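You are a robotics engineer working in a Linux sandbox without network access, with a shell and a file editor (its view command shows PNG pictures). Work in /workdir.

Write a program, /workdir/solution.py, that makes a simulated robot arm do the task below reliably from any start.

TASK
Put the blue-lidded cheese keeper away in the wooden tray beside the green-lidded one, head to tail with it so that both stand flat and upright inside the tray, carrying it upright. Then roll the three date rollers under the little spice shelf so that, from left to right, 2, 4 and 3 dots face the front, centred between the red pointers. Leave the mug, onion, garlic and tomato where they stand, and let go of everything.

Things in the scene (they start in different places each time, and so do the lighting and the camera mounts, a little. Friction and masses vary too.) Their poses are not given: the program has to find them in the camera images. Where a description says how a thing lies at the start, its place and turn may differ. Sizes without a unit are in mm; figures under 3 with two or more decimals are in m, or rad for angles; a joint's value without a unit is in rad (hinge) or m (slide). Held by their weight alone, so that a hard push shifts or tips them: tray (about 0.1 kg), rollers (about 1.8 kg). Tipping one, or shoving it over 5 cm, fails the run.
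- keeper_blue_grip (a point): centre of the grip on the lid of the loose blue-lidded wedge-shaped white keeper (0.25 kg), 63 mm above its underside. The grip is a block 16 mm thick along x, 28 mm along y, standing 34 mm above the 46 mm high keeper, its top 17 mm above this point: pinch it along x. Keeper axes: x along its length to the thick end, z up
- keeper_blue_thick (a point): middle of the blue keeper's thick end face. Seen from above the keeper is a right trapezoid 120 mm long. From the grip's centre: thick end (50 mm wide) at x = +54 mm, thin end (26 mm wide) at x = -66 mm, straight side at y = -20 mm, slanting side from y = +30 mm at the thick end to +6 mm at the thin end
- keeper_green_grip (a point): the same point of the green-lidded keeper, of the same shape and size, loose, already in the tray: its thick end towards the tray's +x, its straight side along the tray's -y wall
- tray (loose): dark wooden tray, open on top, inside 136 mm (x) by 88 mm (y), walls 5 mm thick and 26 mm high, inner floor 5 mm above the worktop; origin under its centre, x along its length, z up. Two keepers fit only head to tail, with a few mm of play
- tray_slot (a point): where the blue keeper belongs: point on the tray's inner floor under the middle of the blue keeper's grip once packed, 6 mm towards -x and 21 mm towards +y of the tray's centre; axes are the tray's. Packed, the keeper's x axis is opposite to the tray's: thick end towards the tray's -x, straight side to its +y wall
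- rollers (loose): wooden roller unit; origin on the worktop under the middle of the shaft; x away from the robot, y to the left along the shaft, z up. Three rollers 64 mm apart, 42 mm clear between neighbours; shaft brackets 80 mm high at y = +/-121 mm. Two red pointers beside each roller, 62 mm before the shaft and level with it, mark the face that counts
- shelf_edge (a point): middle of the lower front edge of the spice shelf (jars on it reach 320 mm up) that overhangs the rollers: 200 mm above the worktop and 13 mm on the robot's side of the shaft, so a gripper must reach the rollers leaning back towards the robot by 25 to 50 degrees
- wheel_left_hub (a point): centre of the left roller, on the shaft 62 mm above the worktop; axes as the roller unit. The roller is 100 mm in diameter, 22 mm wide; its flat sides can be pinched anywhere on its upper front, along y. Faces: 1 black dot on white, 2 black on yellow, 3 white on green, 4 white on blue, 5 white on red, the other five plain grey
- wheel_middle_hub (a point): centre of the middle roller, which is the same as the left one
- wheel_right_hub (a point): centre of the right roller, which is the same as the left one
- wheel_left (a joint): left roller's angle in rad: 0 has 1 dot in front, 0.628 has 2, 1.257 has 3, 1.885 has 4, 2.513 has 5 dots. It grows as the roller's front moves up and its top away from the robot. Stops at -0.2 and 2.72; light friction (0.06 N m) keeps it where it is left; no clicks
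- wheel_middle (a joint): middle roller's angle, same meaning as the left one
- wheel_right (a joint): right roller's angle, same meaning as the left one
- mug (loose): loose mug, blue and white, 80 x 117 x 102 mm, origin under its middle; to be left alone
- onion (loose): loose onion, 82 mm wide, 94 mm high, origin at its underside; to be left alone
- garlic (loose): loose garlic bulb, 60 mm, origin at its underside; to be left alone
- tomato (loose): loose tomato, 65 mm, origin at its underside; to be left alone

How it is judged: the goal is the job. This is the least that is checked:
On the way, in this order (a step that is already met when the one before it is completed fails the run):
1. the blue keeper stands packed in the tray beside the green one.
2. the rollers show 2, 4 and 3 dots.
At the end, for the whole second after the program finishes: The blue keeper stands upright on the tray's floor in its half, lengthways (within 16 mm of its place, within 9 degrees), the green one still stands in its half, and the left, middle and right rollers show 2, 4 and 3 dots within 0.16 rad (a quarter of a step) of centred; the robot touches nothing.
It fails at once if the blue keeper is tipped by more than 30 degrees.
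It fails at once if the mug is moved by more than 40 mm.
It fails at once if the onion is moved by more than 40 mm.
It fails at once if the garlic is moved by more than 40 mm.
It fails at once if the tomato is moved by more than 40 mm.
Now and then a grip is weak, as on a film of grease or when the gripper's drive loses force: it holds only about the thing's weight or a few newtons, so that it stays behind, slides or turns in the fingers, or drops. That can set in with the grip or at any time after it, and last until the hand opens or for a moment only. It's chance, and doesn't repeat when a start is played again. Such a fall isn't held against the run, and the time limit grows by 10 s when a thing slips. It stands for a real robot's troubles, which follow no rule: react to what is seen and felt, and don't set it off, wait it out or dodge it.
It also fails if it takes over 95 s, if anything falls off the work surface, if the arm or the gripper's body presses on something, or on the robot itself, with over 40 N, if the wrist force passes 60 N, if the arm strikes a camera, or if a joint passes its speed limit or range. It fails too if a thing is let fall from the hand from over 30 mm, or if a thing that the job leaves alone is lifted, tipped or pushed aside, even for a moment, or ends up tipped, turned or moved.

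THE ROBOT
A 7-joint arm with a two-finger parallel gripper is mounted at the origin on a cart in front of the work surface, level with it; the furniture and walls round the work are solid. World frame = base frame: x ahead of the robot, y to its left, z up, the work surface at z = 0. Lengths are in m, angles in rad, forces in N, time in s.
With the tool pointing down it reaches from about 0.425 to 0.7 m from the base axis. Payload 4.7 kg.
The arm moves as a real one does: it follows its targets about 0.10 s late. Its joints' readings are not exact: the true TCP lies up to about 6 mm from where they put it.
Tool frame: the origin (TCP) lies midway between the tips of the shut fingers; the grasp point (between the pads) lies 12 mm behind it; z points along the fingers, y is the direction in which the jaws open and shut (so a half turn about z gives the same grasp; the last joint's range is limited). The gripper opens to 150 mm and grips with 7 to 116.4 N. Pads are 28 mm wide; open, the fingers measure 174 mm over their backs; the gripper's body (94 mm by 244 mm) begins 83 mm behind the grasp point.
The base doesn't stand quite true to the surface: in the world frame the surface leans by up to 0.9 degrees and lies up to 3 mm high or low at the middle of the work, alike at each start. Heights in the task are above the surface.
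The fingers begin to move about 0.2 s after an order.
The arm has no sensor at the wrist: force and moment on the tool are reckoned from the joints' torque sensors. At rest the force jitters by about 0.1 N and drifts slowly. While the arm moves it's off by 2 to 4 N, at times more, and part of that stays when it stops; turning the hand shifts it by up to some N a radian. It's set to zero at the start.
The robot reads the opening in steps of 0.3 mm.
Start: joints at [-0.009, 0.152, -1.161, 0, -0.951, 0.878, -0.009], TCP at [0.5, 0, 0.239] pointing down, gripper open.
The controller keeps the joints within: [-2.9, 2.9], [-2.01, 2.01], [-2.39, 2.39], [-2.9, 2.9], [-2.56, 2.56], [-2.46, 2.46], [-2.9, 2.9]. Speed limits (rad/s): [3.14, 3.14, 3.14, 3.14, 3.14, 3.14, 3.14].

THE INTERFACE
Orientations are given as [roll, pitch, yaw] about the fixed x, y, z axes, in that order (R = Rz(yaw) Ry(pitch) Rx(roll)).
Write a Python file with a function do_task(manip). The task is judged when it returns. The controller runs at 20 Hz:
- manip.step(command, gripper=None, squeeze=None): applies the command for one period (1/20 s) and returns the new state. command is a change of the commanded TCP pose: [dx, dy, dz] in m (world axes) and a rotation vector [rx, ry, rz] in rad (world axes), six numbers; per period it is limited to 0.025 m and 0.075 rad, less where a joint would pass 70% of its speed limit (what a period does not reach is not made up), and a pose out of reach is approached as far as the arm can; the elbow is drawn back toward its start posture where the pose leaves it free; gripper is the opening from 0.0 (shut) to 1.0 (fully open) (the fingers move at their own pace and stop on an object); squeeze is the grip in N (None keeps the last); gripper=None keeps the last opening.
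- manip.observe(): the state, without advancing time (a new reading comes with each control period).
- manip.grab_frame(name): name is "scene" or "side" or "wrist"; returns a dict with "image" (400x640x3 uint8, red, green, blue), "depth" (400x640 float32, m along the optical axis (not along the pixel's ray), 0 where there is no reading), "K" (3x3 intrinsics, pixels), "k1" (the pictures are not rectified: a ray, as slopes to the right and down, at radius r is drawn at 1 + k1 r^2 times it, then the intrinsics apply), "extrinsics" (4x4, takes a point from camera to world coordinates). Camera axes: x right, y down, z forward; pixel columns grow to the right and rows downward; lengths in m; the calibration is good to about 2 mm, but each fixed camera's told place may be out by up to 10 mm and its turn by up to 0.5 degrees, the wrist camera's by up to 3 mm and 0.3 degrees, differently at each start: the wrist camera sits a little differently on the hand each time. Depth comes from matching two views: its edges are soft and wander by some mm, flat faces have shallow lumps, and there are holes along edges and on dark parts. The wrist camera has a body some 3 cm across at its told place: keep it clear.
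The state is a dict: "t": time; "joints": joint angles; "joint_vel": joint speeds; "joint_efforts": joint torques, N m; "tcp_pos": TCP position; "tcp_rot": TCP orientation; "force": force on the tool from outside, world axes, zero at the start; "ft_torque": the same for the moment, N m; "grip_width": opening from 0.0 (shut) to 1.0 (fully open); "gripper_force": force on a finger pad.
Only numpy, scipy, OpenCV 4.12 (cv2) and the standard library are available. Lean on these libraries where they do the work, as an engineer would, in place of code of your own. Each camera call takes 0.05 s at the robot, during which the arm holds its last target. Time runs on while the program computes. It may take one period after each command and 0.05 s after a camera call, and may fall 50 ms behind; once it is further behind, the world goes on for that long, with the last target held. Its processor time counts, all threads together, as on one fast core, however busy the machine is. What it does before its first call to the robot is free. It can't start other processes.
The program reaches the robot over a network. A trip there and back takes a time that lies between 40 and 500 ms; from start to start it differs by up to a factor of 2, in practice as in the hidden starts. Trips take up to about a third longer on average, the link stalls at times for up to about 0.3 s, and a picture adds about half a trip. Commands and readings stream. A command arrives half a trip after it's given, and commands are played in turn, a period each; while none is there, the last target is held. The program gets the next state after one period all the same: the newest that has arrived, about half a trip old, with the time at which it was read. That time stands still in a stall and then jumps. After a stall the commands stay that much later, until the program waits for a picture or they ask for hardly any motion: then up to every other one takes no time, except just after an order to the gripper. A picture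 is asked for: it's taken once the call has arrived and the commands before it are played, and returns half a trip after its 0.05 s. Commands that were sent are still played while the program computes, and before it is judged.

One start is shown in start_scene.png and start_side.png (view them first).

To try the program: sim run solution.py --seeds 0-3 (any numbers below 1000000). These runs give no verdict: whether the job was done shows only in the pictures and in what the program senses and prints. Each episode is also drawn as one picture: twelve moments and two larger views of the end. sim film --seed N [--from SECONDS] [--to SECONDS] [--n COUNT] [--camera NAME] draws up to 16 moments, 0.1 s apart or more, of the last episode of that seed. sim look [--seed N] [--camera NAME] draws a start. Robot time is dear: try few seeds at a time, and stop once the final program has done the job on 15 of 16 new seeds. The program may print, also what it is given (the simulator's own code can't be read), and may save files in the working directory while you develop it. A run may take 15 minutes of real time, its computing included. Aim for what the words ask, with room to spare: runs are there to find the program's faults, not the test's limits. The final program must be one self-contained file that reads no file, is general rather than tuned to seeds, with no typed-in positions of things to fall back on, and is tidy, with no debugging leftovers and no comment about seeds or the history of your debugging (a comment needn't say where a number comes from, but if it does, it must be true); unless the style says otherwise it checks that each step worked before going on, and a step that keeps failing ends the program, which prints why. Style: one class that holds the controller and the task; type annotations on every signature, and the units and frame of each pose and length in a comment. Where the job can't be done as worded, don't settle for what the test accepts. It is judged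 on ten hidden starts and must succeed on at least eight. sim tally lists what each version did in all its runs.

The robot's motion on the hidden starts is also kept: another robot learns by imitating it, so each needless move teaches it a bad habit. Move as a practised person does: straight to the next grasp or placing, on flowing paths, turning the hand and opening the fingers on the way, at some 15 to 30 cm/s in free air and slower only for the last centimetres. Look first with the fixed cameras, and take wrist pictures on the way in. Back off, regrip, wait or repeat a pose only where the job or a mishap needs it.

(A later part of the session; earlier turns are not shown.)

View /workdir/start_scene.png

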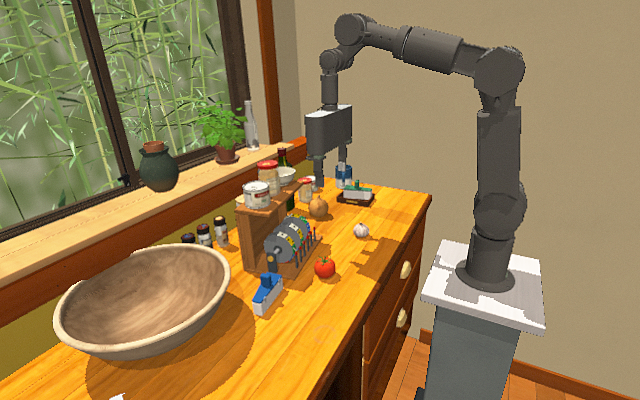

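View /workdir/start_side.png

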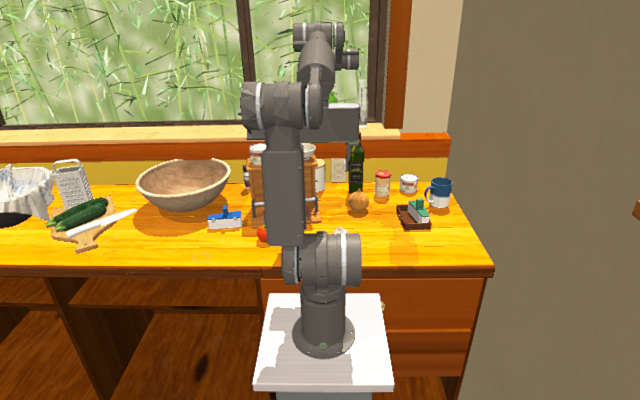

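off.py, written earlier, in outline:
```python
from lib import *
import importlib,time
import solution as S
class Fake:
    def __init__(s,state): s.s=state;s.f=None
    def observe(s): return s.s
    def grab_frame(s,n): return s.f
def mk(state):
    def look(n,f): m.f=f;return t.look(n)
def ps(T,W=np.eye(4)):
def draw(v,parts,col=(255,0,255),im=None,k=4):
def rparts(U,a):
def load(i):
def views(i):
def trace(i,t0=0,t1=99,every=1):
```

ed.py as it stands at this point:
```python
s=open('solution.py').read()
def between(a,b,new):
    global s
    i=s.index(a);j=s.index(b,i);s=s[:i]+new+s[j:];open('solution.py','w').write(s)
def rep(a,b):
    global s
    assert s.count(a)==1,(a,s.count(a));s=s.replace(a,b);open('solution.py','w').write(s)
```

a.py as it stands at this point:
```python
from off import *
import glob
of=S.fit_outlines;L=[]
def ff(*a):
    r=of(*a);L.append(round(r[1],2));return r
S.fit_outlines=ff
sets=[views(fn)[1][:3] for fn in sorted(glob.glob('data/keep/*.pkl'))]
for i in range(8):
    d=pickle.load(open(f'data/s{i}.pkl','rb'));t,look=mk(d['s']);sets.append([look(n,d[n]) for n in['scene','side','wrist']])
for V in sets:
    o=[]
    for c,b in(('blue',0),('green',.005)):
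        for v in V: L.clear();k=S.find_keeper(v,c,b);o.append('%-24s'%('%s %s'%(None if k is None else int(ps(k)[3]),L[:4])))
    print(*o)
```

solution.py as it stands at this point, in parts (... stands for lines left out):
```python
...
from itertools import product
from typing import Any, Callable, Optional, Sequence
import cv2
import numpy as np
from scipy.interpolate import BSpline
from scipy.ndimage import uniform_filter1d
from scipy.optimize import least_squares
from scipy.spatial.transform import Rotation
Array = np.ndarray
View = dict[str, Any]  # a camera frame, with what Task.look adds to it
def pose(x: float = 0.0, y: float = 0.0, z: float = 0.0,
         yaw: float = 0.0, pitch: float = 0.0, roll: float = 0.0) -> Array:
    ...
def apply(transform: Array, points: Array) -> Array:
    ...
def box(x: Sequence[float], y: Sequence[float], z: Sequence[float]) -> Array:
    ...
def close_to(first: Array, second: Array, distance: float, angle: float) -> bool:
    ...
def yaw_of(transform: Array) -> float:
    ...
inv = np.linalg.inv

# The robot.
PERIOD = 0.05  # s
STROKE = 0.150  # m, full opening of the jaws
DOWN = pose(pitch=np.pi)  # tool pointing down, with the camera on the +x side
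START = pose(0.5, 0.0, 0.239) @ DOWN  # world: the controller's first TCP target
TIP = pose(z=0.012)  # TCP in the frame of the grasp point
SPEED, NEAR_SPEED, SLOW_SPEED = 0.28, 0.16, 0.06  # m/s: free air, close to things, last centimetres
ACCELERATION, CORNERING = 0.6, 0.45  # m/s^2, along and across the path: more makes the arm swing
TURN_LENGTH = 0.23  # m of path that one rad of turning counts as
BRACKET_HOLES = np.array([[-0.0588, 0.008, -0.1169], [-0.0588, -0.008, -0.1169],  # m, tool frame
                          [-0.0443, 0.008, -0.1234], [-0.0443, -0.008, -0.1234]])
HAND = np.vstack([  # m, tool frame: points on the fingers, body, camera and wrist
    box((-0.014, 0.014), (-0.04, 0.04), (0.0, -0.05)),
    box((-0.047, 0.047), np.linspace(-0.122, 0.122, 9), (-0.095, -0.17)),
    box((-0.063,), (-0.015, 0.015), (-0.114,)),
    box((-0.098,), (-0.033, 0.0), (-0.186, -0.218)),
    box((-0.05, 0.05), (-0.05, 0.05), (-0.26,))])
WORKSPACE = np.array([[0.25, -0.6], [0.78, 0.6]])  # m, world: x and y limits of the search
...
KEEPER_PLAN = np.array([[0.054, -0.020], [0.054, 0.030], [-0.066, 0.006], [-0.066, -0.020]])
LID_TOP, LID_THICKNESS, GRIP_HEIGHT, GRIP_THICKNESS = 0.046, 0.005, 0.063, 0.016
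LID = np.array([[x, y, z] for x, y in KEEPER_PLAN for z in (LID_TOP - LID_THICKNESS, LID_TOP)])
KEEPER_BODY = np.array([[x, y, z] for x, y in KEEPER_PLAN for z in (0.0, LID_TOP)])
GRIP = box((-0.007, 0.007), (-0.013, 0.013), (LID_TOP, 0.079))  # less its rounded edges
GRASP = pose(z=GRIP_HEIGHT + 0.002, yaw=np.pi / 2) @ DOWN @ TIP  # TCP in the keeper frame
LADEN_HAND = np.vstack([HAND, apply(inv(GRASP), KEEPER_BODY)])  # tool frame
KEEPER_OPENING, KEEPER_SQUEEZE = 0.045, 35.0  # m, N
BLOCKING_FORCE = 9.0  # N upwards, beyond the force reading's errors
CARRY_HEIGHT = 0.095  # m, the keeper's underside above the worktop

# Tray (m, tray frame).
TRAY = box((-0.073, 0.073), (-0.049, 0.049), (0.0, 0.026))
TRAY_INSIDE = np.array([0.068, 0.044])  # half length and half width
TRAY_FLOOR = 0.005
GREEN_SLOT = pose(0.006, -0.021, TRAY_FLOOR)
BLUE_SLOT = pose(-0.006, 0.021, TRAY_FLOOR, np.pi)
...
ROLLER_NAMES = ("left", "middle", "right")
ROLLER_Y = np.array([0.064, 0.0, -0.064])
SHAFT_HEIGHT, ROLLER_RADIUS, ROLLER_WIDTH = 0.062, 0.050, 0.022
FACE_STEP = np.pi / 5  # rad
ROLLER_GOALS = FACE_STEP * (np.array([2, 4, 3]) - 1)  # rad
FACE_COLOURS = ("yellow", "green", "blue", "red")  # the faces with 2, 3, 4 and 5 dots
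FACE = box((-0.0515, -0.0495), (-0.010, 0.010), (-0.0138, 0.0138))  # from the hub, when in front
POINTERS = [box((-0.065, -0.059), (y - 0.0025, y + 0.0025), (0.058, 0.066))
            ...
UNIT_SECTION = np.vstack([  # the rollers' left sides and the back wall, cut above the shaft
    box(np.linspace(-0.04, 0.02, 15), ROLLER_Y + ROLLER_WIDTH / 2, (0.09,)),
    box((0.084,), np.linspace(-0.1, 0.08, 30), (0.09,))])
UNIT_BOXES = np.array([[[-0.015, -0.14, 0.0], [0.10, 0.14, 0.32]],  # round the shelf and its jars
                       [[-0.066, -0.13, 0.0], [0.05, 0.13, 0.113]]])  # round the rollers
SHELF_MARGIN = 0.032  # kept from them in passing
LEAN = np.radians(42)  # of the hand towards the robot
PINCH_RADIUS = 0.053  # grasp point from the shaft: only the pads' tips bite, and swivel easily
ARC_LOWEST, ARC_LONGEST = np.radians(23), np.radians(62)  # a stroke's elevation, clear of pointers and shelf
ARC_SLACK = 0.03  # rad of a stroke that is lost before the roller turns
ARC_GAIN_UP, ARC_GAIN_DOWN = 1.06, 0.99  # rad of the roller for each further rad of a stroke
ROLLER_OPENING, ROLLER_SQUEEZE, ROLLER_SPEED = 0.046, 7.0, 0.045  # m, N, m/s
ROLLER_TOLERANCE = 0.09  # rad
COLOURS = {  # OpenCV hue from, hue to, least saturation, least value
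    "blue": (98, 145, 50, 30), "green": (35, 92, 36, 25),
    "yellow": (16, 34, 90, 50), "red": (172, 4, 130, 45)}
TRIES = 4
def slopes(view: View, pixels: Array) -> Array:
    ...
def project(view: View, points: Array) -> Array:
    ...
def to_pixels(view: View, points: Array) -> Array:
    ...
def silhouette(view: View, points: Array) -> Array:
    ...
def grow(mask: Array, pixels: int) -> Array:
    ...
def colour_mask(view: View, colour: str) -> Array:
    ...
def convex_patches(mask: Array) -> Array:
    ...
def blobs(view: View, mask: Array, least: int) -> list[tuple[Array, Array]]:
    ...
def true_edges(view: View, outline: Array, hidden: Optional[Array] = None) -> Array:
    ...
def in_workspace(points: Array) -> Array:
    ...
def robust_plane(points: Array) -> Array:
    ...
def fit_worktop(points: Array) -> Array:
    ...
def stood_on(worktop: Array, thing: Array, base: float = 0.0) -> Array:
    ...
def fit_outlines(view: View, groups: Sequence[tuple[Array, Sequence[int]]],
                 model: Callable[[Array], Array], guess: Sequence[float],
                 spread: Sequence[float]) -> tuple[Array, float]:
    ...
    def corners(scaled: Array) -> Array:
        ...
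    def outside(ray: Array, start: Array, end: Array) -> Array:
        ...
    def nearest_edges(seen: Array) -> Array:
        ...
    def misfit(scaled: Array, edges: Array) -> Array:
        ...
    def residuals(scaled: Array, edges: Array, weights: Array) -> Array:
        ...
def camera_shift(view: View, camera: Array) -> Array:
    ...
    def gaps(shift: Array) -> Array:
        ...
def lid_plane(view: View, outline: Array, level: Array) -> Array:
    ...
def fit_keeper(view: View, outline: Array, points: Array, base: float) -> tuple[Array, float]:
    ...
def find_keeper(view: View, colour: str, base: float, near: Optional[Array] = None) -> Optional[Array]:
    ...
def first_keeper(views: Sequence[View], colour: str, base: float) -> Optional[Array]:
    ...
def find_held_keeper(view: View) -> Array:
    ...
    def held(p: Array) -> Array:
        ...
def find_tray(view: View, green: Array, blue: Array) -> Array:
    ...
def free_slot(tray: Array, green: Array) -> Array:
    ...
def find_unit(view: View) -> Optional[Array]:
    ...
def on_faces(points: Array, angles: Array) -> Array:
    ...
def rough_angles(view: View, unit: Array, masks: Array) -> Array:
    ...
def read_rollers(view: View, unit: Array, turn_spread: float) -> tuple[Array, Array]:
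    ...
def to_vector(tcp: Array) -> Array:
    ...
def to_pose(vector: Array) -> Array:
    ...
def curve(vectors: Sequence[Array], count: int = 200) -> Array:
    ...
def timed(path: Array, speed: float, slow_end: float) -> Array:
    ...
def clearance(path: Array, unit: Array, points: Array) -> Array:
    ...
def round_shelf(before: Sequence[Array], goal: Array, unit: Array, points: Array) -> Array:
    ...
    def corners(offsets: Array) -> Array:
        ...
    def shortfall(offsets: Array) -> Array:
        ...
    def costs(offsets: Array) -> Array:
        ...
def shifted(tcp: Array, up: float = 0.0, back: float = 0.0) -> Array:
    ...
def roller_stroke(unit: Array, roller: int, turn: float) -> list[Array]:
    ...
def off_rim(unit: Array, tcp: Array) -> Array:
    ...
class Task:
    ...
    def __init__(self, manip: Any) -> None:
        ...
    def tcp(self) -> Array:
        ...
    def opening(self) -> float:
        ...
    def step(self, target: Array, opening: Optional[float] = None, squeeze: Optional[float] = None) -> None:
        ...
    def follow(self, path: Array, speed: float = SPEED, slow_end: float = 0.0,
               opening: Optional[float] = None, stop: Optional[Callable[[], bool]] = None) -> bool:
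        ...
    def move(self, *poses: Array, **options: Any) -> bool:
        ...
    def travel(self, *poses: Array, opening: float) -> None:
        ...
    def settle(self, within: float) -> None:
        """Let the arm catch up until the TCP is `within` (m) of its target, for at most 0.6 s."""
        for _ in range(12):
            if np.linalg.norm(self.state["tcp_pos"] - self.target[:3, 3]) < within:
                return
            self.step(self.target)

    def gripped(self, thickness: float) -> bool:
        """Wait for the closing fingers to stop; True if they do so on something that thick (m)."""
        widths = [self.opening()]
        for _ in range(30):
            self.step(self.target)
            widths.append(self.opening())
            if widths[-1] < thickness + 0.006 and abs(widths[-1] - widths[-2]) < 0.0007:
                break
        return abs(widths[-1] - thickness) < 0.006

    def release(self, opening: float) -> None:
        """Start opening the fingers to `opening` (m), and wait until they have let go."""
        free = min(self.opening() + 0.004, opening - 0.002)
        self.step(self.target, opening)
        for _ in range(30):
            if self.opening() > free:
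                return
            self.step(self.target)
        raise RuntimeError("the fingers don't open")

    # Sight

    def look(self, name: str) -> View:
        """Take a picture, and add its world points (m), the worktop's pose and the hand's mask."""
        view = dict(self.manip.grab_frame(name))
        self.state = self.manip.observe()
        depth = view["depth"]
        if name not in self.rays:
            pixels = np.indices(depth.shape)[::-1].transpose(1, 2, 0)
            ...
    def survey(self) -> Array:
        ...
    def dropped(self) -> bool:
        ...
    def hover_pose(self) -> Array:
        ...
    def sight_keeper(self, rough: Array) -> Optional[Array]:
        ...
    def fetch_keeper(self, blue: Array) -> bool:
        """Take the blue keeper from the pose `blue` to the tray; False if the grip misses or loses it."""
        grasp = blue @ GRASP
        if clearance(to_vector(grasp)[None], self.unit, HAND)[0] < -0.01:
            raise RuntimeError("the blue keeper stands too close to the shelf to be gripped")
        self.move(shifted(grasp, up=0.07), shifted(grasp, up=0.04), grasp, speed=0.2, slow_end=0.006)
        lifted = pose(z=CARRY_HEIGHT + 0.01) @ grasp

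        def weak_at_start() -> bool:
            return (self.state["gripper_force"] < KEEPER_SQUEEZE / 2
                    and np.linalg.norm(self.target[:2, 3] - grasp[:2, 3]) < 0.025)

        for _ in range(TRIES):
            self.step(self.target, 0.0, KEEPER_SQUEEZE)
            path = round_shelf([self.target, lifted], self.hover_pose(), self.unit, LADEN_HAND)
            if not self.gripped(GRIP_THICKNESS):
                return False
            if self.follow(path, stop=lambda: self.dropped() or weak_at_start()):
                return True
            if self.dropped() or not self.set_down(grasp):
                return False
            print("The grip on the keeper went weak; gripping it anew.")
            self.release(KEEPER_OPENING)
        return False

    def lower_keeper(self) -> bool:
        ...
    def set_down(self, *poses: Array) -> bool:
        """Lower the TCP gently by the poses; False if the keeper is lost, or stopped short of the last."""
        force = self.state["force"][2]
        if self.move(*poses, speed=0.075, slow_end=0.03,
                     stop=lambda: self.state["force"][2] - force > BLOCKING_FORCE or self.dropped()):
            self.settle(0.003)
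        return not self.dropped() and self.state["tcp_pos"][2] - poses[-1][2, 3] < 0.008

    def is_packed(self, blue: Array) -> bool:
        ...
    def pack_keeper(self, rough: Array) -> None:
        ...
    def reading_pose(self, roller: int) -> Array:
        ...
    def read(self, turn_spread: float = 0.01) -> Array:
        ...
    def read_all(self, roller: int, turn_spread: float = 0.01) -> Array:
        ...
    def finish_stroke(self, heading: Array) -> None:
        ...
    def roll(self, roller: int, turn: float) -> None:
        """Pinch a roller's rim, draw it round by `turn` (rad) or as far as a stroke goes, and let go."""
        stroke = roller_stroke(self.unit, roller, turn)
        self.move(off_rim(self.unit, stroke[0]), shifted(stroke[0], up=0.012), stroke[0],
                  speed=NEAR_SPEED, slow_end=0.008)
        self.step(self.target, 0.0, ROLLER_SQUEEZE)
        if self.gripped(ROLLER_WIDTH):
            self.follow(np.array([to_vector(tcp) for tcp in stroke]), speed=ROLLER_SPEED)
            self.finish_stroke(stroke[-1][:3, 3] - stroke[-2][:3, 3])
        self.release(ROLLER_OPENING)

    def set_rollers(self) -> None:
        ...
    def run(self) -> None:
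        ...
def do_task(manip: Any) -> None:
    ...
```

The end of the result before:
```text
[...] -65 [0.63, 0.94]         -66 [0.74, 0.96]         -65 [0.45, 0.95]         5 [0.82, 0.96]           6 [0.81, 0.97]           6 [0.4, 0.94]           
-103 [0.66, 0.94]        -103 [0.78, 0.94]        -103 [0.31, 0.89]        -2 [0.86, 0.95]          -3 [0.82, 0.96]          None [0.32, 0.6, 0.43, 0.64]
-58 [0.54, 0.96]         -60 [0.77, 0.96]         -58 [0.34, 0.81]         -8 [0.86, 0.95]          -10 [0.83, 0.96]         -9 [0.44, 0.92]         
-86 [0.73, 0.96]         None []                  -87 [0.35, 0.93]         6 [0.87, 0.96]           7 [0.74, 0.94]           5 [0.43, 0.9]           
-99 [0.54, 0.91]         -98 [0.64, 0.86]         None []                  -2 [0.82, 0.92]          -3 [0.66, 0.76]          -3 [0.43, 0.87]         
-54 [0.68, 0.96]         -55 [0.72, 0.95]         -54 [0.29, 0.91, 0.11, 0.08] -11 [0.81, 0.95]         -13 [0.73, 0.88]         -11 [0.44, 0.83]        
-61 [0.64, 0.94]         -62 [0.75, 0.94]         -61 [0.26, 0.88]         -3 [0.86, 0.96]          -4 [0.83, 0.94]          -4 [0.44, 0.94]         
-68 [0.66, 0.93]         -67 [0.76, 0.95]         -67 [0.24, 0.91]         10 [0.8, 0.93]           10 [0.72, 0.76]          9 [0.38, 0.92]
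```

```bash
cd /workdir; cat > injA.py <<'E'
_n={'slot':0,'weak':0,'roll':0}
_fsl=free_slot
def free_slot(t,g):
    _n['slot']+=1
    return _fsl(t,g)@pose(y=-0.009 if _n['slot']==1 else 0)
_st=Task.step
def _st2(s,t,o=None,q=None):
    _st(s,t,o,q)
    if s.state['gripper_force']>30 and _n['weak']<10:
        _n['weak']+=1
        if _n['weak']>6: s.state=dict(s.state,gripper_force=8.);_n['weak']=10
    if 6<s.state['gripper_force']<8 and s.opening()>.02:
        _n['roll']+=1
        if _n['roll']==19: s.manip.step(np.zeros(6),gripper=.19)
Task.step=_st2
E
cat > injB.py <<'E'
_n={'c':0}
_st=Task.step
def _st2(s,t,o=None,q=None):
    if s.state['gripper_force']>30 or 0<_n['c']<60: _n['c']+=1
    if _n['c']==_AT: o=.024
    if _n['c']==_AT+4: o=0.
    _st(s,t,o,q)
Task.step=_st2
E
rm -f data/r*.pkl; (cat solution.py tail.py injA.py; echo _STOP=0) > devA.py; sim run devA.py --seeds 21; (cat solution.py tail.py injB.py; echo "_STOP=0;_AT=20") > devB.py; sim run devB.py --seeds 22-23
```

```text
seed 21: ran (31.54 s, 0.42 s of it while the program computed)
  peaks (forces smoothed over 0.04 s; joint_speed as a share of its limit): {'wrist_N': 58.14, 'joint_speed': 0.31}
  printed:
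    rec 0
    The grip on the keeper went weak; gripping it anew.
    held [ 0.2  0.3  1.9 -0.   0.   0.2]
    The keeper met something on its way down; lifting it again.
    held [  0.3 -14.2   5.7   0.   -0.  -15. ]
    t 15.8 packed [ 9.5  1.1 -0.   2.6 -0.1  0.1] green [ 10.3 -22.2   5.   -0.4   0.   -0. ]
      t 18.0 read [ 0.84  -0.89   0.575] [-6.3 -4.3  2.3]
         finish 0.08 s short 2.8
      t 22.2 read [0.844   nan 0.036] [ 0.9 -1.  -0.3]
         finish 0.10 s short 0.6
      t 26.2 read [   nan -0.069  0.045] [ 2.8 -2.6 -0.2]
         finish 0.11 s short 3.3
      t 30.2 read [ 0.015 -0.045  0.041] [-1.   0.6  1. ]
seed 21 drawn, picture: /workdir/pics/film_40_21.png
1 run
seed 22: stopped at 7.92 s: the force at the wrist passed 60 N (7.92 s, 0.36 s of it while the program computed)
  peaks (forces smoothed over 0.04 s; joint_speed as a share of its limit): {'wrist_N': 61.89, 'joint_speed': 0.22}
  printed:
    rec 1
    The blue keeper is not in the hand; looking for it.
seed 23: ran (31.96 s, 0.52 s of it while the program computed)
  peaks (forces smoothed over 0.04 s; joint_speed as a share of its limit): {'wrist_N': 9.84, 'joint_speed': 0.32}
  printed:
    rec 2
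    The blue keeper is not in the hand; looking for it.
    held [-0.1  0.1  1.2  0.   0.  -0. ]
    t 15.4 packed [ 1.  -0.2  0.   0.  -0.  -0. ] green [  7.4 -22.2   5.   -0.2   0.    0. ]
      t 17.4 read [ 0.977 -0.843  0.889] [-4.6 -2.1  0.1]
         finish 0.20 s short 3.7
      t 22.5 read [ 0.982    nan -0.021] [-0.4 -2.7 -0.2]
         finish 0.10 s short 1.0
      t 26.5 read [   nan -0.016 -0.034] [ 0.5 -0.5 -0.3]
         finish 0.10 s short 3.0
      t 30.6 read [ 0.007  0.017 -0.023] [-2.1  0.6  0.8]
seed 22 drawn, picture: /workdir/pics/film_42_22.png
seed 23 drawn, picture: /workdir/pics/film_42_23.png
2 run
```

```bash
cd /workdir; python3 -c "
from off import *
trace(0,10.4,13,1);print();trace(1,4.8,8,2)"
```

View /workdir/pics/film_42_22.png

```text
10.41 [ 380.5 -309.7   91.4] [ 0.4  0.8 29. ] [-0.2 -0.   0.3] F [ 0.7 -1.1 -1.5] w 15.7 g 35.0 
10.47 [ 380.5 -309.7   87.6] [ 0.3  0.4 28.2] [-0.1 -0.   0.2] F [ 0.3 -2.2 -1.6] w 15.7 g 35.0 
10.51 [ 380.5 -309.7   84.1] [ 0.2  0.3 28.6] [-0.1 -0.   0.2] F [ 0.5 -3.  -2.6] w 15.7 g 35.0 
10.57 [ 380.5 -309.7   80.9] [ 0.   0.1 27.4] [-0.1 -0.   0.1] F [ 1.2 -2.5 -2.4] w 15.7 g 35.0 
10.57 [ 380.5 -309.7   77.9] [ 0.   0.1 29.8] [-0.1 -0.   0.1] F [ 1.1 -2.5 -2. ] w 15.7 g 35.0 
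10.67 [ 380.5 -309.7   74.9] [-0.1 -0.  25.9] [-0.  0.  0.] F [ 1.1 -2.  -1.4] w 15.7 g 35.0 
10.72 [ 380.5 -309.7   71.9] [-0.1 -0.1 25.2] [-0.  0.  0.] F [ 1.5 -1.7 -0.7] w 15.7 g 35.0 
10.77 [ 380.5 -309.7   68.9] [-0.1 -0.1 24.4] [-0.  0. -0.] F [ 1.  -1.8 -0.9] w 15.7 g 35.0 
10.82 [ 380.5 -309.7   65.9] [-0.1 -0.1 23.7] [ 0.  0. -0.] F [ 0.  -1.7 -0.2] w 15.7 g 35.0 
10.87 [ 380.5 -309.7   62.9] [-0.1 -0.  23. ] [ 0.  0. -0.] F [ 0.3 -1.3 -0.5] w 15.7 g 35.0 
10.92 [ 380.5 -309.7   59.9] [-0.1  0.  22.6] [ 0.  0. -0.] F [ 0.4 -1.6 -0.9] w 15.7 g 35.0 
10.97 [ 380.5 -309.7   57. ] [-0.1 -0.  22.3] [ 0.  0. -0.] F [ 0.1 -1.8 -1.1] w 15.7 g 35.0 
11.02 [ 380.5 -309.7   54.9] [-0.1 -0.1 21.4] [ 0.  0. -0.] F [-0.6 -1.2 -0.6] w 15.7 g 35.0 
11.07 [ 380.5 -309.7   53.8] [ 0.1 -0.3 21.2] [ 0. -0. -0.] F [0.8 0.8 7.1] w 15.7 g 35.0 
11.12 [ 380.5 -309.7   53.4] [ 0.  -0.7 21.2] [-0. -0. -0.] F [-4.9 -1.9 30.6] w 15.7 g 35.0 
11.17 [ 380.5 -309.7   53.7] [-0.3 -2.3 20.1] [-0.2 -0.1 -0. ] F [-5.2 -0.8 34.2] w 15.7 g 35.0 
11.22 [ 380.5 -309.7   54.7] [-1.2 -6.7 16.7] [-0.6 -0.1 -0. ] F [-1.8 -2.6 29.7] w 15.7 g 35.0 
11.27 [ 380.5 -309.7   56.9] [ -2.1 -11.1  11.7] [-0.9 -0.3 -0. ] F [ 0.1 -2.5 26.9] w 15.7 g 35.0 
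11.32 [ 380.5 -309.7   60.7] [ -2.2 -12.9   6.5] [-1.  -0.3 -0. ] F [-7.3 -8.1 43. ] w 15.7 g 47.6 
11.36 [ 380.6 -309.7   65.9] [ -1.6 -12.7   1. ] [-1.  -0.4 -0.1] F [-5.3 -5.3 50. ] w 15.7 g 52.1 
11.42 [ 380.7 -309.6   72.6] [ -1.8 -13.5  -6.3] [-1.1 -0.4 -0.1] F [-8.  -7.9 56.3] w 15.7 g 64.8 
11.47 [ 380.8 -309.6   80.1] [ -2.  -13.7 -14. ] [-1.1 -0.4 -0.1] F [-8.2 -7.5 57.5] w 15.7 g 64.5 
11.52 [ 381.  -309.5   88.1] [ -2.2 -13.8 -22. ] [-1.1 -0.4 -0.1] F [-8.  -7.2 58.1] w 15.7 g 64.6 
11.56 [ 381.2 -309.4   96.1] [ -2.4 -13.9 -29.9] [-1.  -0.4 -0.1] F [-8.  -7.2 58.1] w 15.7 g 64.6 
11.60 [ 381.6 -309.2  104.1] [ -2.8 -14.1 -37.9] [-1.  -0.4 -0.1] F [-7.9 -7.  58.1] w 15.7 g 64.6 
11.67 [ 382.  -309.   112.1] [ -3.2 -14.2 -45.8] [-1.  -0.4 -0. ] F [-5.9 -7.5 45.5] w 15.7 g 62.0 
11.72 [ 382.5 -308.8  120. ] [ -3.6 -14.  -53.3] [-0.9 -0.4 -0. ] F [-1.6 -6.3 25.3] w 15.7 g 59.9 
11.77 [ 383.2 -308.5  127.3] [ -4.4 -13.2 -60.3] [-0.8 -0.4 -0. ] F [ 4.  -5.6  1.5] w 15.7 g 55.7 
11.82 [ 383.8 -308.2  133.7] [ -7.7  -7.8 -65.2] [ 0.   0.  -0.2] F [-0.8 -3.6 -4.4] w 15.7 g 55.3 
11.87 [ 384.3 -308.   138.6] [-11.4  -2.2 -64.9] [ 0.8  0.7 -0.3] F [-2.8 -3.2 -5. ] w 15.7 g 54.3 
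11.91 [ 384.8 -307.8  141.9] [-12.3  -0.  -61.4] [ 1.   0.9 -0.1] F [-3.9 -0.6 -4.2] w 15.7 g 54.4 
11.96 [ 385.1 -307.6  143.9] [ -9.1  -0.6 -53.6] [0.7 0.6 0. ] F [-1.7 -3.3 -2.5] w 15.7 g 54.4 
11.97 [ 385.2 -307.6  144.6] [ -7.7  -0.9 -51.1] [0.6 0.4 0.1] F [-0.3 -2.5 -2.5] w 15.7 g 54.5 
12.07 [ 385.2 -307.6  144.8] [ -0.4  -2.3 -33.5] [-0.  -0.3  0.3] F [ 2.2 -3.6 -2.1] w 15.7 g 54.4 
frame wrist 12.4333 [ 1.   1.2 -1.2]
12.53 [ 385.2 -307.6  144.6] [ 0.5  1.2 -0.9] [ 0.2 -0.   0.1] F [ 1.  -0.8 -3.1] w 15.7 g 54.4 
12.58 [ 385.  -307.8  144.1] [ 0.6  1.2 -0.3] [ 0.4 -0.1  0.1] F [ 1.2 -1.  -2.9] w 15.7 g 54.4 
12.63 [ 384.7 -308.1  142.8] [0.7 1.3 0.9] [ 0.9 -0.1  0. ] F [ 1.1 -0.6 -3.1] w 15.7 g 54.4 
12.68 [ 384.3 -308.6  141.1] [0.7 1.4 2.8] [ 1.6 -0.2 -0.1] F [ 0.4 -0.8 -3.5] w 15.7 g 54.4 
12.72 [ 383.8 -309.2  139. ] [0.7 1.  5.9] [ 2.2 -0.3 -0.2] F [ 0.2 -0.3 -3.2] w 15.7 g 54.5 
12.78 [ 383.2 -309.8  136.8] [ 1.1 -0.4  9.3] [ 2.5 -0.6 -0.3] F [ 0.7 -0.3 -0.2] w 15.7 g 54.5 
12.83 [ 382.7 -310.4  134.5] [ 1.  -2.5 10. ] [ 2.4 -0.8 -0.5] F [ 1.  -1.6 -1.6] w 15.7 g 54.4 
12.88 [ 382.2 -311.   132.2] [-0.4 -3.1  9.4] [ 2.6 -0.7 -0.7] F [-0.9 -2.4 -1.1] w 15.7 g 54.4 
12.93 [ 381.7 -311.6  129.8] [-1.9 -2.6  8.8] [ 2.7 -0.5 -0.7] F [-1.9 -3.2 -1. ] w 15.7 g 54.4 
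12.98 [ 381.2 -312.2  127.3] [-2.1  0.   8.5] [ 2.9 -0.3 -0.6] F [ 0.2 -1.6 -1.6] w 15.7 g 54.5 

 4.97 [456.9 195.3 124.9] [-1.9 -1.9 -0.3] [-0.2  0.3 -0.1] F [0.2 1.4 0. ] w 20.8 g 0.0 0.16
frame scene 5.3167 [-0.9 -0.6 -0.2]
frame side 5.4417 [-0.5 -0.3 -0.3]
 5.56 [456.8 195.4 125.1] [-0.1 -0.1 -0.4] [-0.  0.  0.] F [-0.3  1.1  0.6] w 25.9 g 0.0 0.3
 5.65 [455.  195.8 127.8] [ 1.9 -0.5 -3. ] [-0. -0. -0.] F [-0.   1.2  1.3] w 24.2 g 0.0 
 5.71 [452.9 196.2 130.9] [ 3.7 -1.  -6.2] [-0.   0.  -0.1] F [0.1 1.2 0.9] w 24.2 g 0.0 0.0
 5.75 [450.1 196.8 135.2] [  6.1  -1.8 -10.6] [-0.1  0.1 -0.2] F [0.7 1.  0.4] w 24.2 g 0.0 
 5.86 [441.9 198.6 147.7] [ 12.4  -3.4 -19.2] [-0.  -0.1 -0.4] F [ 0.4  0.3 -0.9] w 36.0 g 0.0 
 5.95 [431.8 200.8 162.9] [ 18.8  -4.6 -25.6] [ 0.  -0.4 -0.6] F [ 2.   1.9 -1.9] w 42.2 g 0.0 
 6.06 [423.8 202.6 175. ] [ 16.8  -5.9 -21.8] [-0.  -0.3 -0.7] F [-0.8 -0.4 -0.5] w 24.5 g 0.0 
 6.06 [419.  203.6 182.2] [ 21.6  -6.9 -29. ] [-0.1 -0.3 -0.7] F [-0.8 -0.4 -0.5] w 24.5 g 0.0 
 6.26 [417.4 203.9 184.7] [ 5.1 -1.1 -9.3] [-0.2  0.1  0.1] F [-1.3 -0.9  2.2] w 0.6 g 0.0 
frame wrist 6.6 [ 1.3 -2.7 -0.6]
 6.71 [417.5 204.  184.6] [ 0.2 -1.2 -0.3] [-0.   0.  -0.1] F [-0.2 -0.5  0.5] w 0.6 g 0.0 
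 6.81 [419.1 203.8 181.8] [-2.   0.   2.5] [-0.  0.  0.] F [ 0.3 -0.8  0.4] w 0.6 g 0.0 
 6.91 [423.6 203.3 174.1] [-6.9  1.4 10.2] [0.  0.  0.1] F [ 0.4 -0.8  0.6] w 0.6 g 0.0 
 7.00 [431.  202.5 161.1] [-14.2   3.   22.1] [-0.   0.1  0.3] F [-2.2 -1.6  2.5] w 0.6 g 0.0 
 7.11 [440.  201.6 144.2] [-13.9   7.6  30.1] [ 0.3 -0.4  0.6] F [-2.1  1.5  3.4] w 0.6 g 0.0 
 7.21 [447.8 200.8 127.5] [-13.6   5.5  29.6] [ 0.2 -0.2  0.3] F [-2.  -0.5  0.7] w 0.6 g 0.0 
 7.25 [452.2 200.3 114.7] [-14.5   5.   34.4] [ 0.2 -0.1  0.2] F [-1.2 -0.1  0.3] w 0.6 g 0.0 
 7.25 [452.8 200.3 104.3] [-15.1   5.   44.8] [ 0.2 -0.1  0.2] F [-1.2 -0.1  0.3] w 0.6 g 0.0 
 7.51 [452.8 200.4  90. ] [-0.2 -0.1 30.2] [ 0.2 -0.2 -0.3] F [-1.4  0.1  1.8] w 0.6 g 0.0 
 7.61 [452.8 200.5  74.1] [ 0.8 -0.9 38. ] [ 0.2 -0.1 -0.3] F [-1.   0.5  0.4] w 0.6 g 0.0 
 7.71 [452.8 200.5  63.1] [ 0.9 -1.1 37.4] [ 0.1 -0.  -0.2] F [-2.2  1.8  1. ] w 0.6 g 0.0 
 7.81 [452.8 200.6  57. ] [ 0.7 -1.1 28.3] [ 0.1 -0.  -0.2] F [-0.9  0.9  1. ] w 0.6 g 0.0
```

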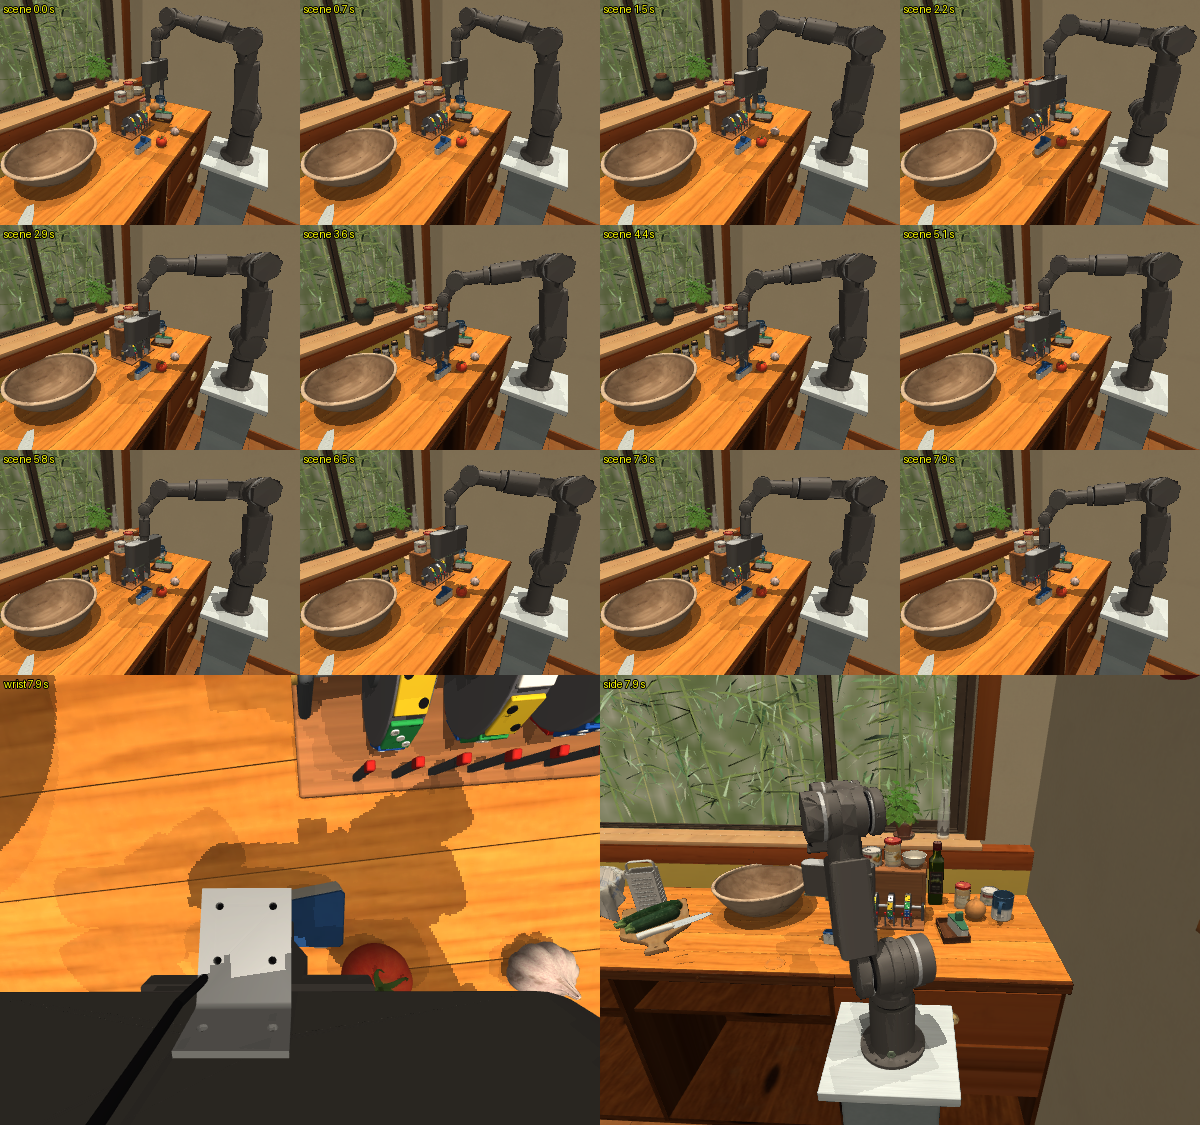

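```bash
cd /workdir; python3 - <<'E'
from ed import *
rep("0.28, 0.16, 0.06 ","0.28, 0.16, 0.045 ")
rep("0.045, 35.0","0.045, 20.0")
rep('< KEEPER_SQUEEZE / 2','< 0.75 * KEEPER_SQUEEZE')
rep('''            self.settle(0.003)
        return not self.dropped()''','''            self.settle(0.003)
        else:
            self.step(pose(z=np.clip(self.state["tcp_pos"][2] - self.target[2, 3], 0.0, 0.02)) @ self.target)
        return not self.dropped()''')
between('    def gripped','    # Sight','''    def gripped(self, thickness: float) -> bool:
        """Wait for the closing fingers to stop; True if they do so on something that thick (m)."""
        for _ in range(30):
            time, opening = self.state["t"], self.opening()
            self.step(self.target)
            if self.state["t"] > time and opening < thickness + 0.006 and abs(self.opening() - opening) < 0.0007:
                break
        return abs(self.opening() - thickness) < 0.006

    def await_opening(self, least: float) -> None:
        """Wait, if need be, until the fingers are at least that far apart (m)."""
        for _ in range(30):
            if self.opening() > least:
                return
            self.step(self.target)
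        raise RuntimeError("the fingers don't open")

    def release(self, opening: float) -> None:
        """Start opening the fingers to `opening` (m), and wait until they have let go."""
        free = min(self.opening() + 0.004, opening - 0.002)
        self.step(self.target, opening)
        self.await_opening(free)

''')
rep('''        self.move(shifted(grasp, up=0.07)''','''        self.await_opening(KEEPER_OPENING - 0.005)
        self.move(shifted(grasp, up=0.07)''')
rep('''        self.move(off_rim(self.unit, stroke[0])''','''        self.await_opening(ROLLER_OPENING - 0.005)
        self.move(off_rim(self.unit, stroke[0])''')
E
sed -i "s/>30/>18/; s/==19/==9/" injA.py injB.py; sed -i "s/if _n\['c'\]==_AT+4: o=0./if _n['c']==_AT+2: o=0./" injB.py
rm -f data/r*.pkl; (cat solution.py tail.py injA.py; echo _STOP=0) > devA.py; sim run devA.py --seeds 21; (cat solution.py tail.py injB.py; echo "_STOP=0;_AT=28") > devB.py; sim run devB.py --seeds 22-24
```

```text
seed 21: ran (35.82 s, 0.26 s of it while the program computed)
  peaks (forces smoothed over 0.04 s; joint_speed as a share of its limit): {'wrist_N': 25.89, 'joint_speed': 0.31}
  printed:
    rec 0
    The grip on the keeper went weak; gripping it anew.
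    held [0.2 0.8 2.  0.  0.  0.1]
    The keeper met something on its way down; lifting it again.
    held [  0.2 -11.9   5.3   0.    0.  -13. ]
    t 15.8 packed [ 9.5  0.5  0.   2.5 -0.1  0.1] green [  9.2 -22.1   5.   -0.3   0.    0. ]
      t 18.0 read [ 0.846 -0.888  0.572] [-6.4 -4.2  2.4]
         finish 0.08 s short 0.2
      t 22.4 read [0.855   nan 0.421] [ 1.1 -0.8  0.3]
         finish 0.10 s short -0.3
      t 26.4 read [ 0.84     nan -0.038] [-0.1 -0.5 -0.3]
         finish 0.10 s short 1.4
      t 30.4 read [   nan -0.068 -0.035] [ 2.7 -2.6  0.3]
         finish 0.09 s short 3.5
      t 34.4 read [-0.012 -0.046 -0.023] [-0.8  0.5  0.2]
seed 21 drawn, picture: /workdir/pics/film_43_21.png
1 run
seed 22: ran (13.0 s, 0.22 s of it while the program computed)
  peaks (forces smoothed over 0.04 s; joint_speed as a share of its limit): {'wrist_N': 7.22, 'joint_speed': 0.22}
  printed:
    rec 1
    The blue keeper is not in the hand; looking for it.
    The blue keeper is not in the hand; looking for it.
    The blue keeper is not in the hand; looking for it.
    The blue keeper is not in the hand; looking for it.
    Stopped: the blue keeper could not be packed
seed 23: ran (12.05 s, 0.23 s of it while the program computed)
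  peaks (forces smoothed over 0.04 s; joint_speed as a share of its limit): {'wrist_N': 9.43, 'joint_speed': 0.22}
  printed:
    rec 2
    The blue keeper is not in the hand; looking for it.
    The blue keeper is not in the hand; looking for it.
    The blue keeper is not in the hand; looking for it.
    The blue keeper is not in the hand; looking for it.
    Stopped: the blue keeper could not be packed
seed 24: ran (5.58 s, 0.15 s of it while the program computed)
  peaks (forces smoothed over 0.04 s; joint_speed as a share of its limit): {'wrist_N': 3.55, 'joint_speed': 0.34}
  printed:
    rec 3
    Stopped: there is no free way past the shelf
seed 22 drawn, picture: /workdir/pics/film_46_22.png
seed 23 drawn, picture: /workdir/pics/film_46_23.png
seed 24 drawn, picture: /workdir/pics/film_46_24.png
3 run
```

```bash
cd /workdir; cat > a.py <<'E'
from off import *
ims=[]
for r in (1,2):
    t,V,ev=views(r);ims.append(np.hstack([V[k]['image'][...,::-1] for k in(4,6)]))
t,V,ev=views(3);ims.append(np.hstack([V[k]['image'][...,::-1] for k in(0,3)]))
cv2.imwrite('pics/a.png',np.vstack(ims))
print(ps(S.find_unit(V[0])),ps(S.find_keeper(V[3],'blue',0)),ps(S.first_keeper(V[2::-1],'green',.005)))
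E
python3 a.py
```

View /workdir/pics/a.png

```text
[553.   39.    2.9  -8.   -0.1   0.5] [518.7 276.1   5.4 -76.7   0.5   0. ] [ 409.1 -240.4    3.   -11.    -0.6    0.5]
```

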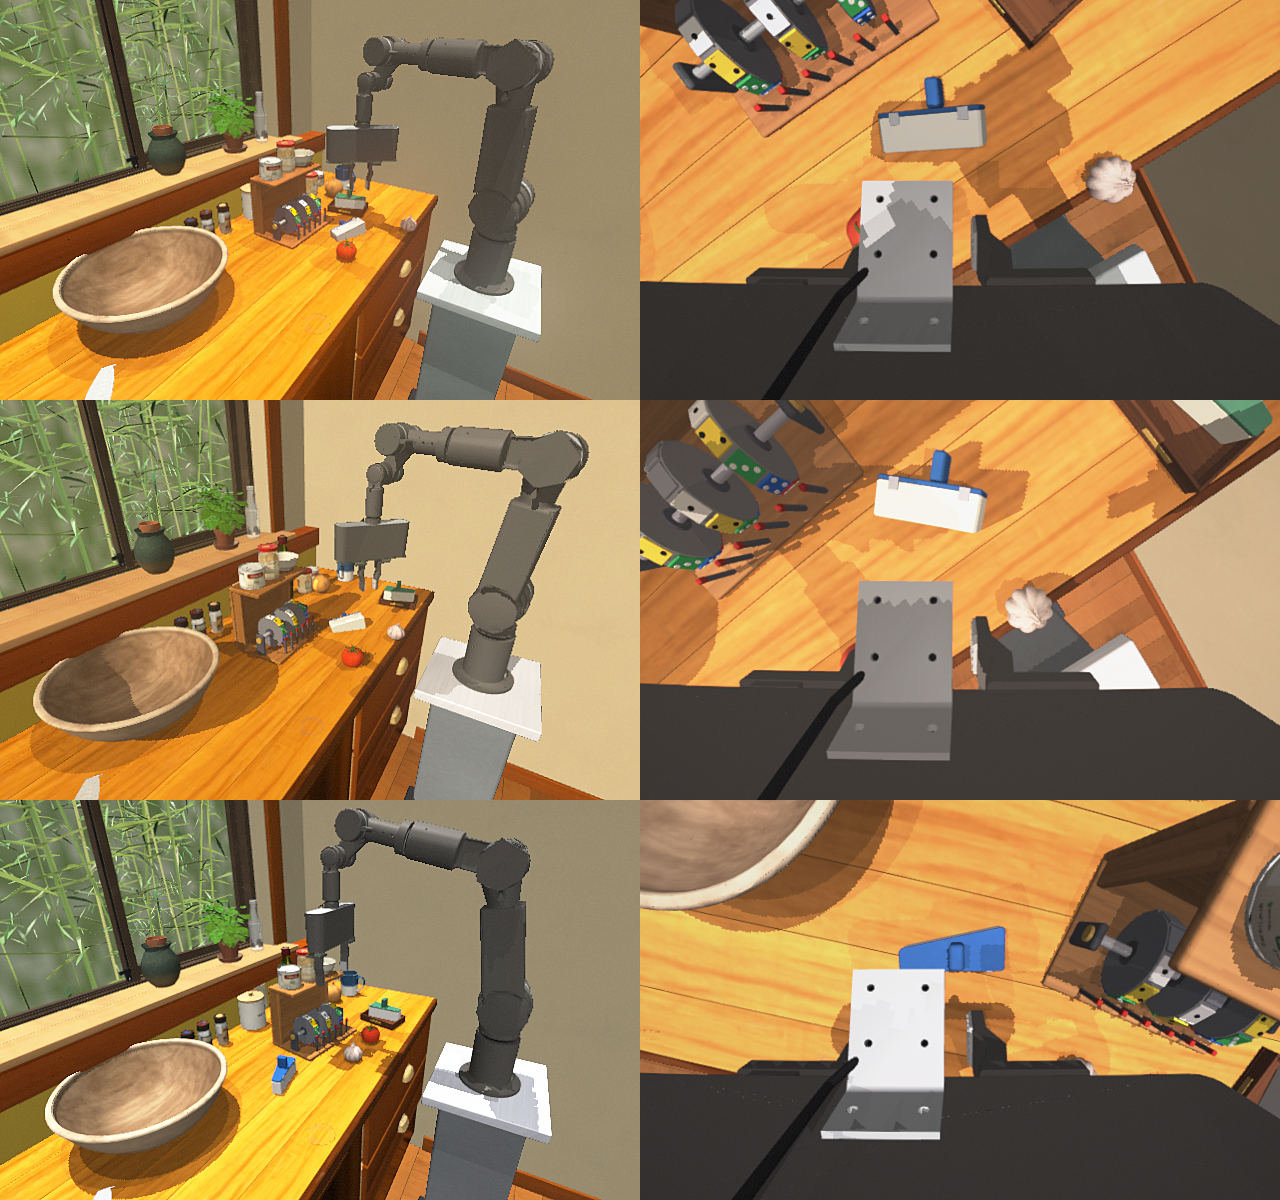

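```bash
cd /workdir; cp data/r3.pkl data/tight.pkl; cat > a.py <<'E'
from off import *
import glob
A=[];B=[]
for fn in sorted(glob.glob('data/keep/*.pkl')):
    t,V,ev=views(fn)
    if len(V)<10: continue
    j=[k for k,v in enumerate(V) if v['name']=='wrist' and v['tcp'][2,2]>-.9][0]
    U0=S.stood_on(V[2]['worktop'],S.find_unit(V[0]));U=S.read_rollers(V[j],U0,.07)[0]
    for v in (V[2],V[3],V[j]): B.append((S.apply(S.inv(U),v['points'][v['depth']>0][::3]),S.apply(S.inv(v['tcp']),v['points'][v['depth']>0][::3])))
    if len(A)<3: A.append(S.apply(S.inv(V[2]['tcp']),V[2]['points'][V[2]['depth']>0]))
def plot(P,a,b,lim,res=.0008):
    H=np.histogram2d(P[:,b],P[:,a],[np.arange(*lim[1],res),np.arange(*lim[0],res)])[0];im=np.uint8(255-np.clip(H*60,0,255))[::-1];im=cv2.cvtColor(im,cv2.COLOR_GRAY2BGR)
    for x in np.arange(-.4,.4,.05):
        c=int((x-lim[0][0])/res);r=im.shape[0]-int((x-lim[1][0])/res);col=(0,0,255) if abs(x)<1e-6 else (255,180,120)
        cv2.line(im,(c,0),(c,2000),col);cv2.line(im,(0,r),(2000,r),col)
    return im
P=np.vstack([p[~((abs(q[:,0])<.07)&(abs(q[:,1])<.13)&(q[:,2]<.005))] for p,q in B]);P=P[(P[:,2]>.12)&(abs(P[:,1])<.2)&(abs(P[:,0])<.2)]
r1=np.hstack([plot(P,1,0,[(-.2,.2),(-.2,.2)]),plot(P,0,2,[(-.2,.2),(0,.4)]),plot(P,1,2,[(-.2,.2),(0,.4)])])
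t,V,ev=views('data/keep/b1.pkl');Q=np.vstack([S.apply(S.inv(V[2]['tcp']),v['points'][v['depth']>0]) for v in V[:3]]);Q=Q[(Q[:,2]<0)&(Q[:,2]>-.3)&(abs(Q[:,0])<.12)&(abs(Q[:,1])<.17)]*[1,1,-1];Q=np.repeat(Q,3,0)
r2=np.hstack([plot(Q,1,0,[(-.2,.2),(-.2,.2)]),plot(Q,0,2,[(-.2,.2),(0,.4)]),plot(Q,1,2,[(-.2,.2),(0,.4)])])
cv2.imwrite('pics/a.png',np.vstack([r1,r2]))
t,V,ev=views('data/tight.pkl');U0=S.stood_on(V[2]['worktop'],S.find_unit(V[0]));U,a=S.read_rollers(V[3],U0,.07);b=S.find_keeper(V[3],'blue',0);print(ps(U),a,ps(b,U),S.clearance(S.to_vector(b@S.GRASP)[None],U,S.HAND))
for fn in sorted(glob.glob('data/keep/*.pkl')):
    t,V,ev=views(fn);U0=S.stood_on(V[2]['worktop'],S.find_unit(V[0]));U,a=S.read_rollers(V[3],U0,.07);b=S.find_keeper(V[3],'blue',0);print(ps(U,U0)[:4],a,ps(b,U)[:4],S.clearance(S.to_vector(b@S.GRASP)[None],U,S.HAND))
E
python3 a.py
```

View /workdir/pics/a.png

```text
[551.8  20.5   3.4 -10.    0.1   0.4] [1.4267 0.9456 1.8946] [-77.1 246.   -0.1 -66.7   0.    0. ] [0.0126]
[-13.5   0.3   3.1   1.1] [1.3395 1.032  2.0449] [-57.8 321.   -0.3 -66.1] [0.0621]
[ 7.6 -2.4  4.5  2.1] [1.5713    nan    nan] [-250.1  362.8   -0.2  -78. ] [0.1706]
[  1.9 -11.    0.3   0.3] [1.6032 0.9927 2.1578] [-138.2  245.3   -0.1  -70.1] [0.0381]
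[  4.5 -12.7   1.4   0.2] [1.5175 1.045  2.1218] [-49.  260.1  -0.1 -67.2] [0.0258]
[-8.7 -2.8  0.4 -0.8] [1.3709 1.1216 2.2481] [-174.8  147.2   -0.3  -93.4] [0.062]
[ 6.1 -5.9  2.3 -0. ] [1.3348 1.1464 1.8029] [-118.7  225.8   -0.2  -47.1] [0.0283]
[ 6.2 -5.8  2.3  0.1] [1.3345 1.1333 1.8001] [-118.4  225.9   -0.1  -47.2] [0.0283]
[-0.   0.   0.1  0. ] [nan nan nan] [-180.6  238.3   -0.3  -95.8] [0.0855]
[-0.   0.   1.7  0. ] [nan nan nan] [-95.4 364.   -0.2 -97.9] [0.1091]
[-0.   0.   2.7  0. ] [nan nan nan] [-40.9 265.   -0.2 -48.1] [0.0027]
[-13.  -15.9   2.    0.4] [1.5743 1.0537 2.0436] [-181.8  226.9   -0.2  -92.2] [0.0803]
[-6.1 -0.9  0.4 -0.4] [1.2931 1.0489 1.9299] [-251.8  205.    -0.3  -49.5] [0.0799]
[ 0.6 -9.4  1.   0.1] [1.4313 1.1082 2.0267] [-327.6  210.7   -0.2  -36.3] [0.1473]
[ 0.  -0.  -0.2  0. ] [nan nan nan] [-216.8  195.5   -0.3  -95.9] [0.1084]
```

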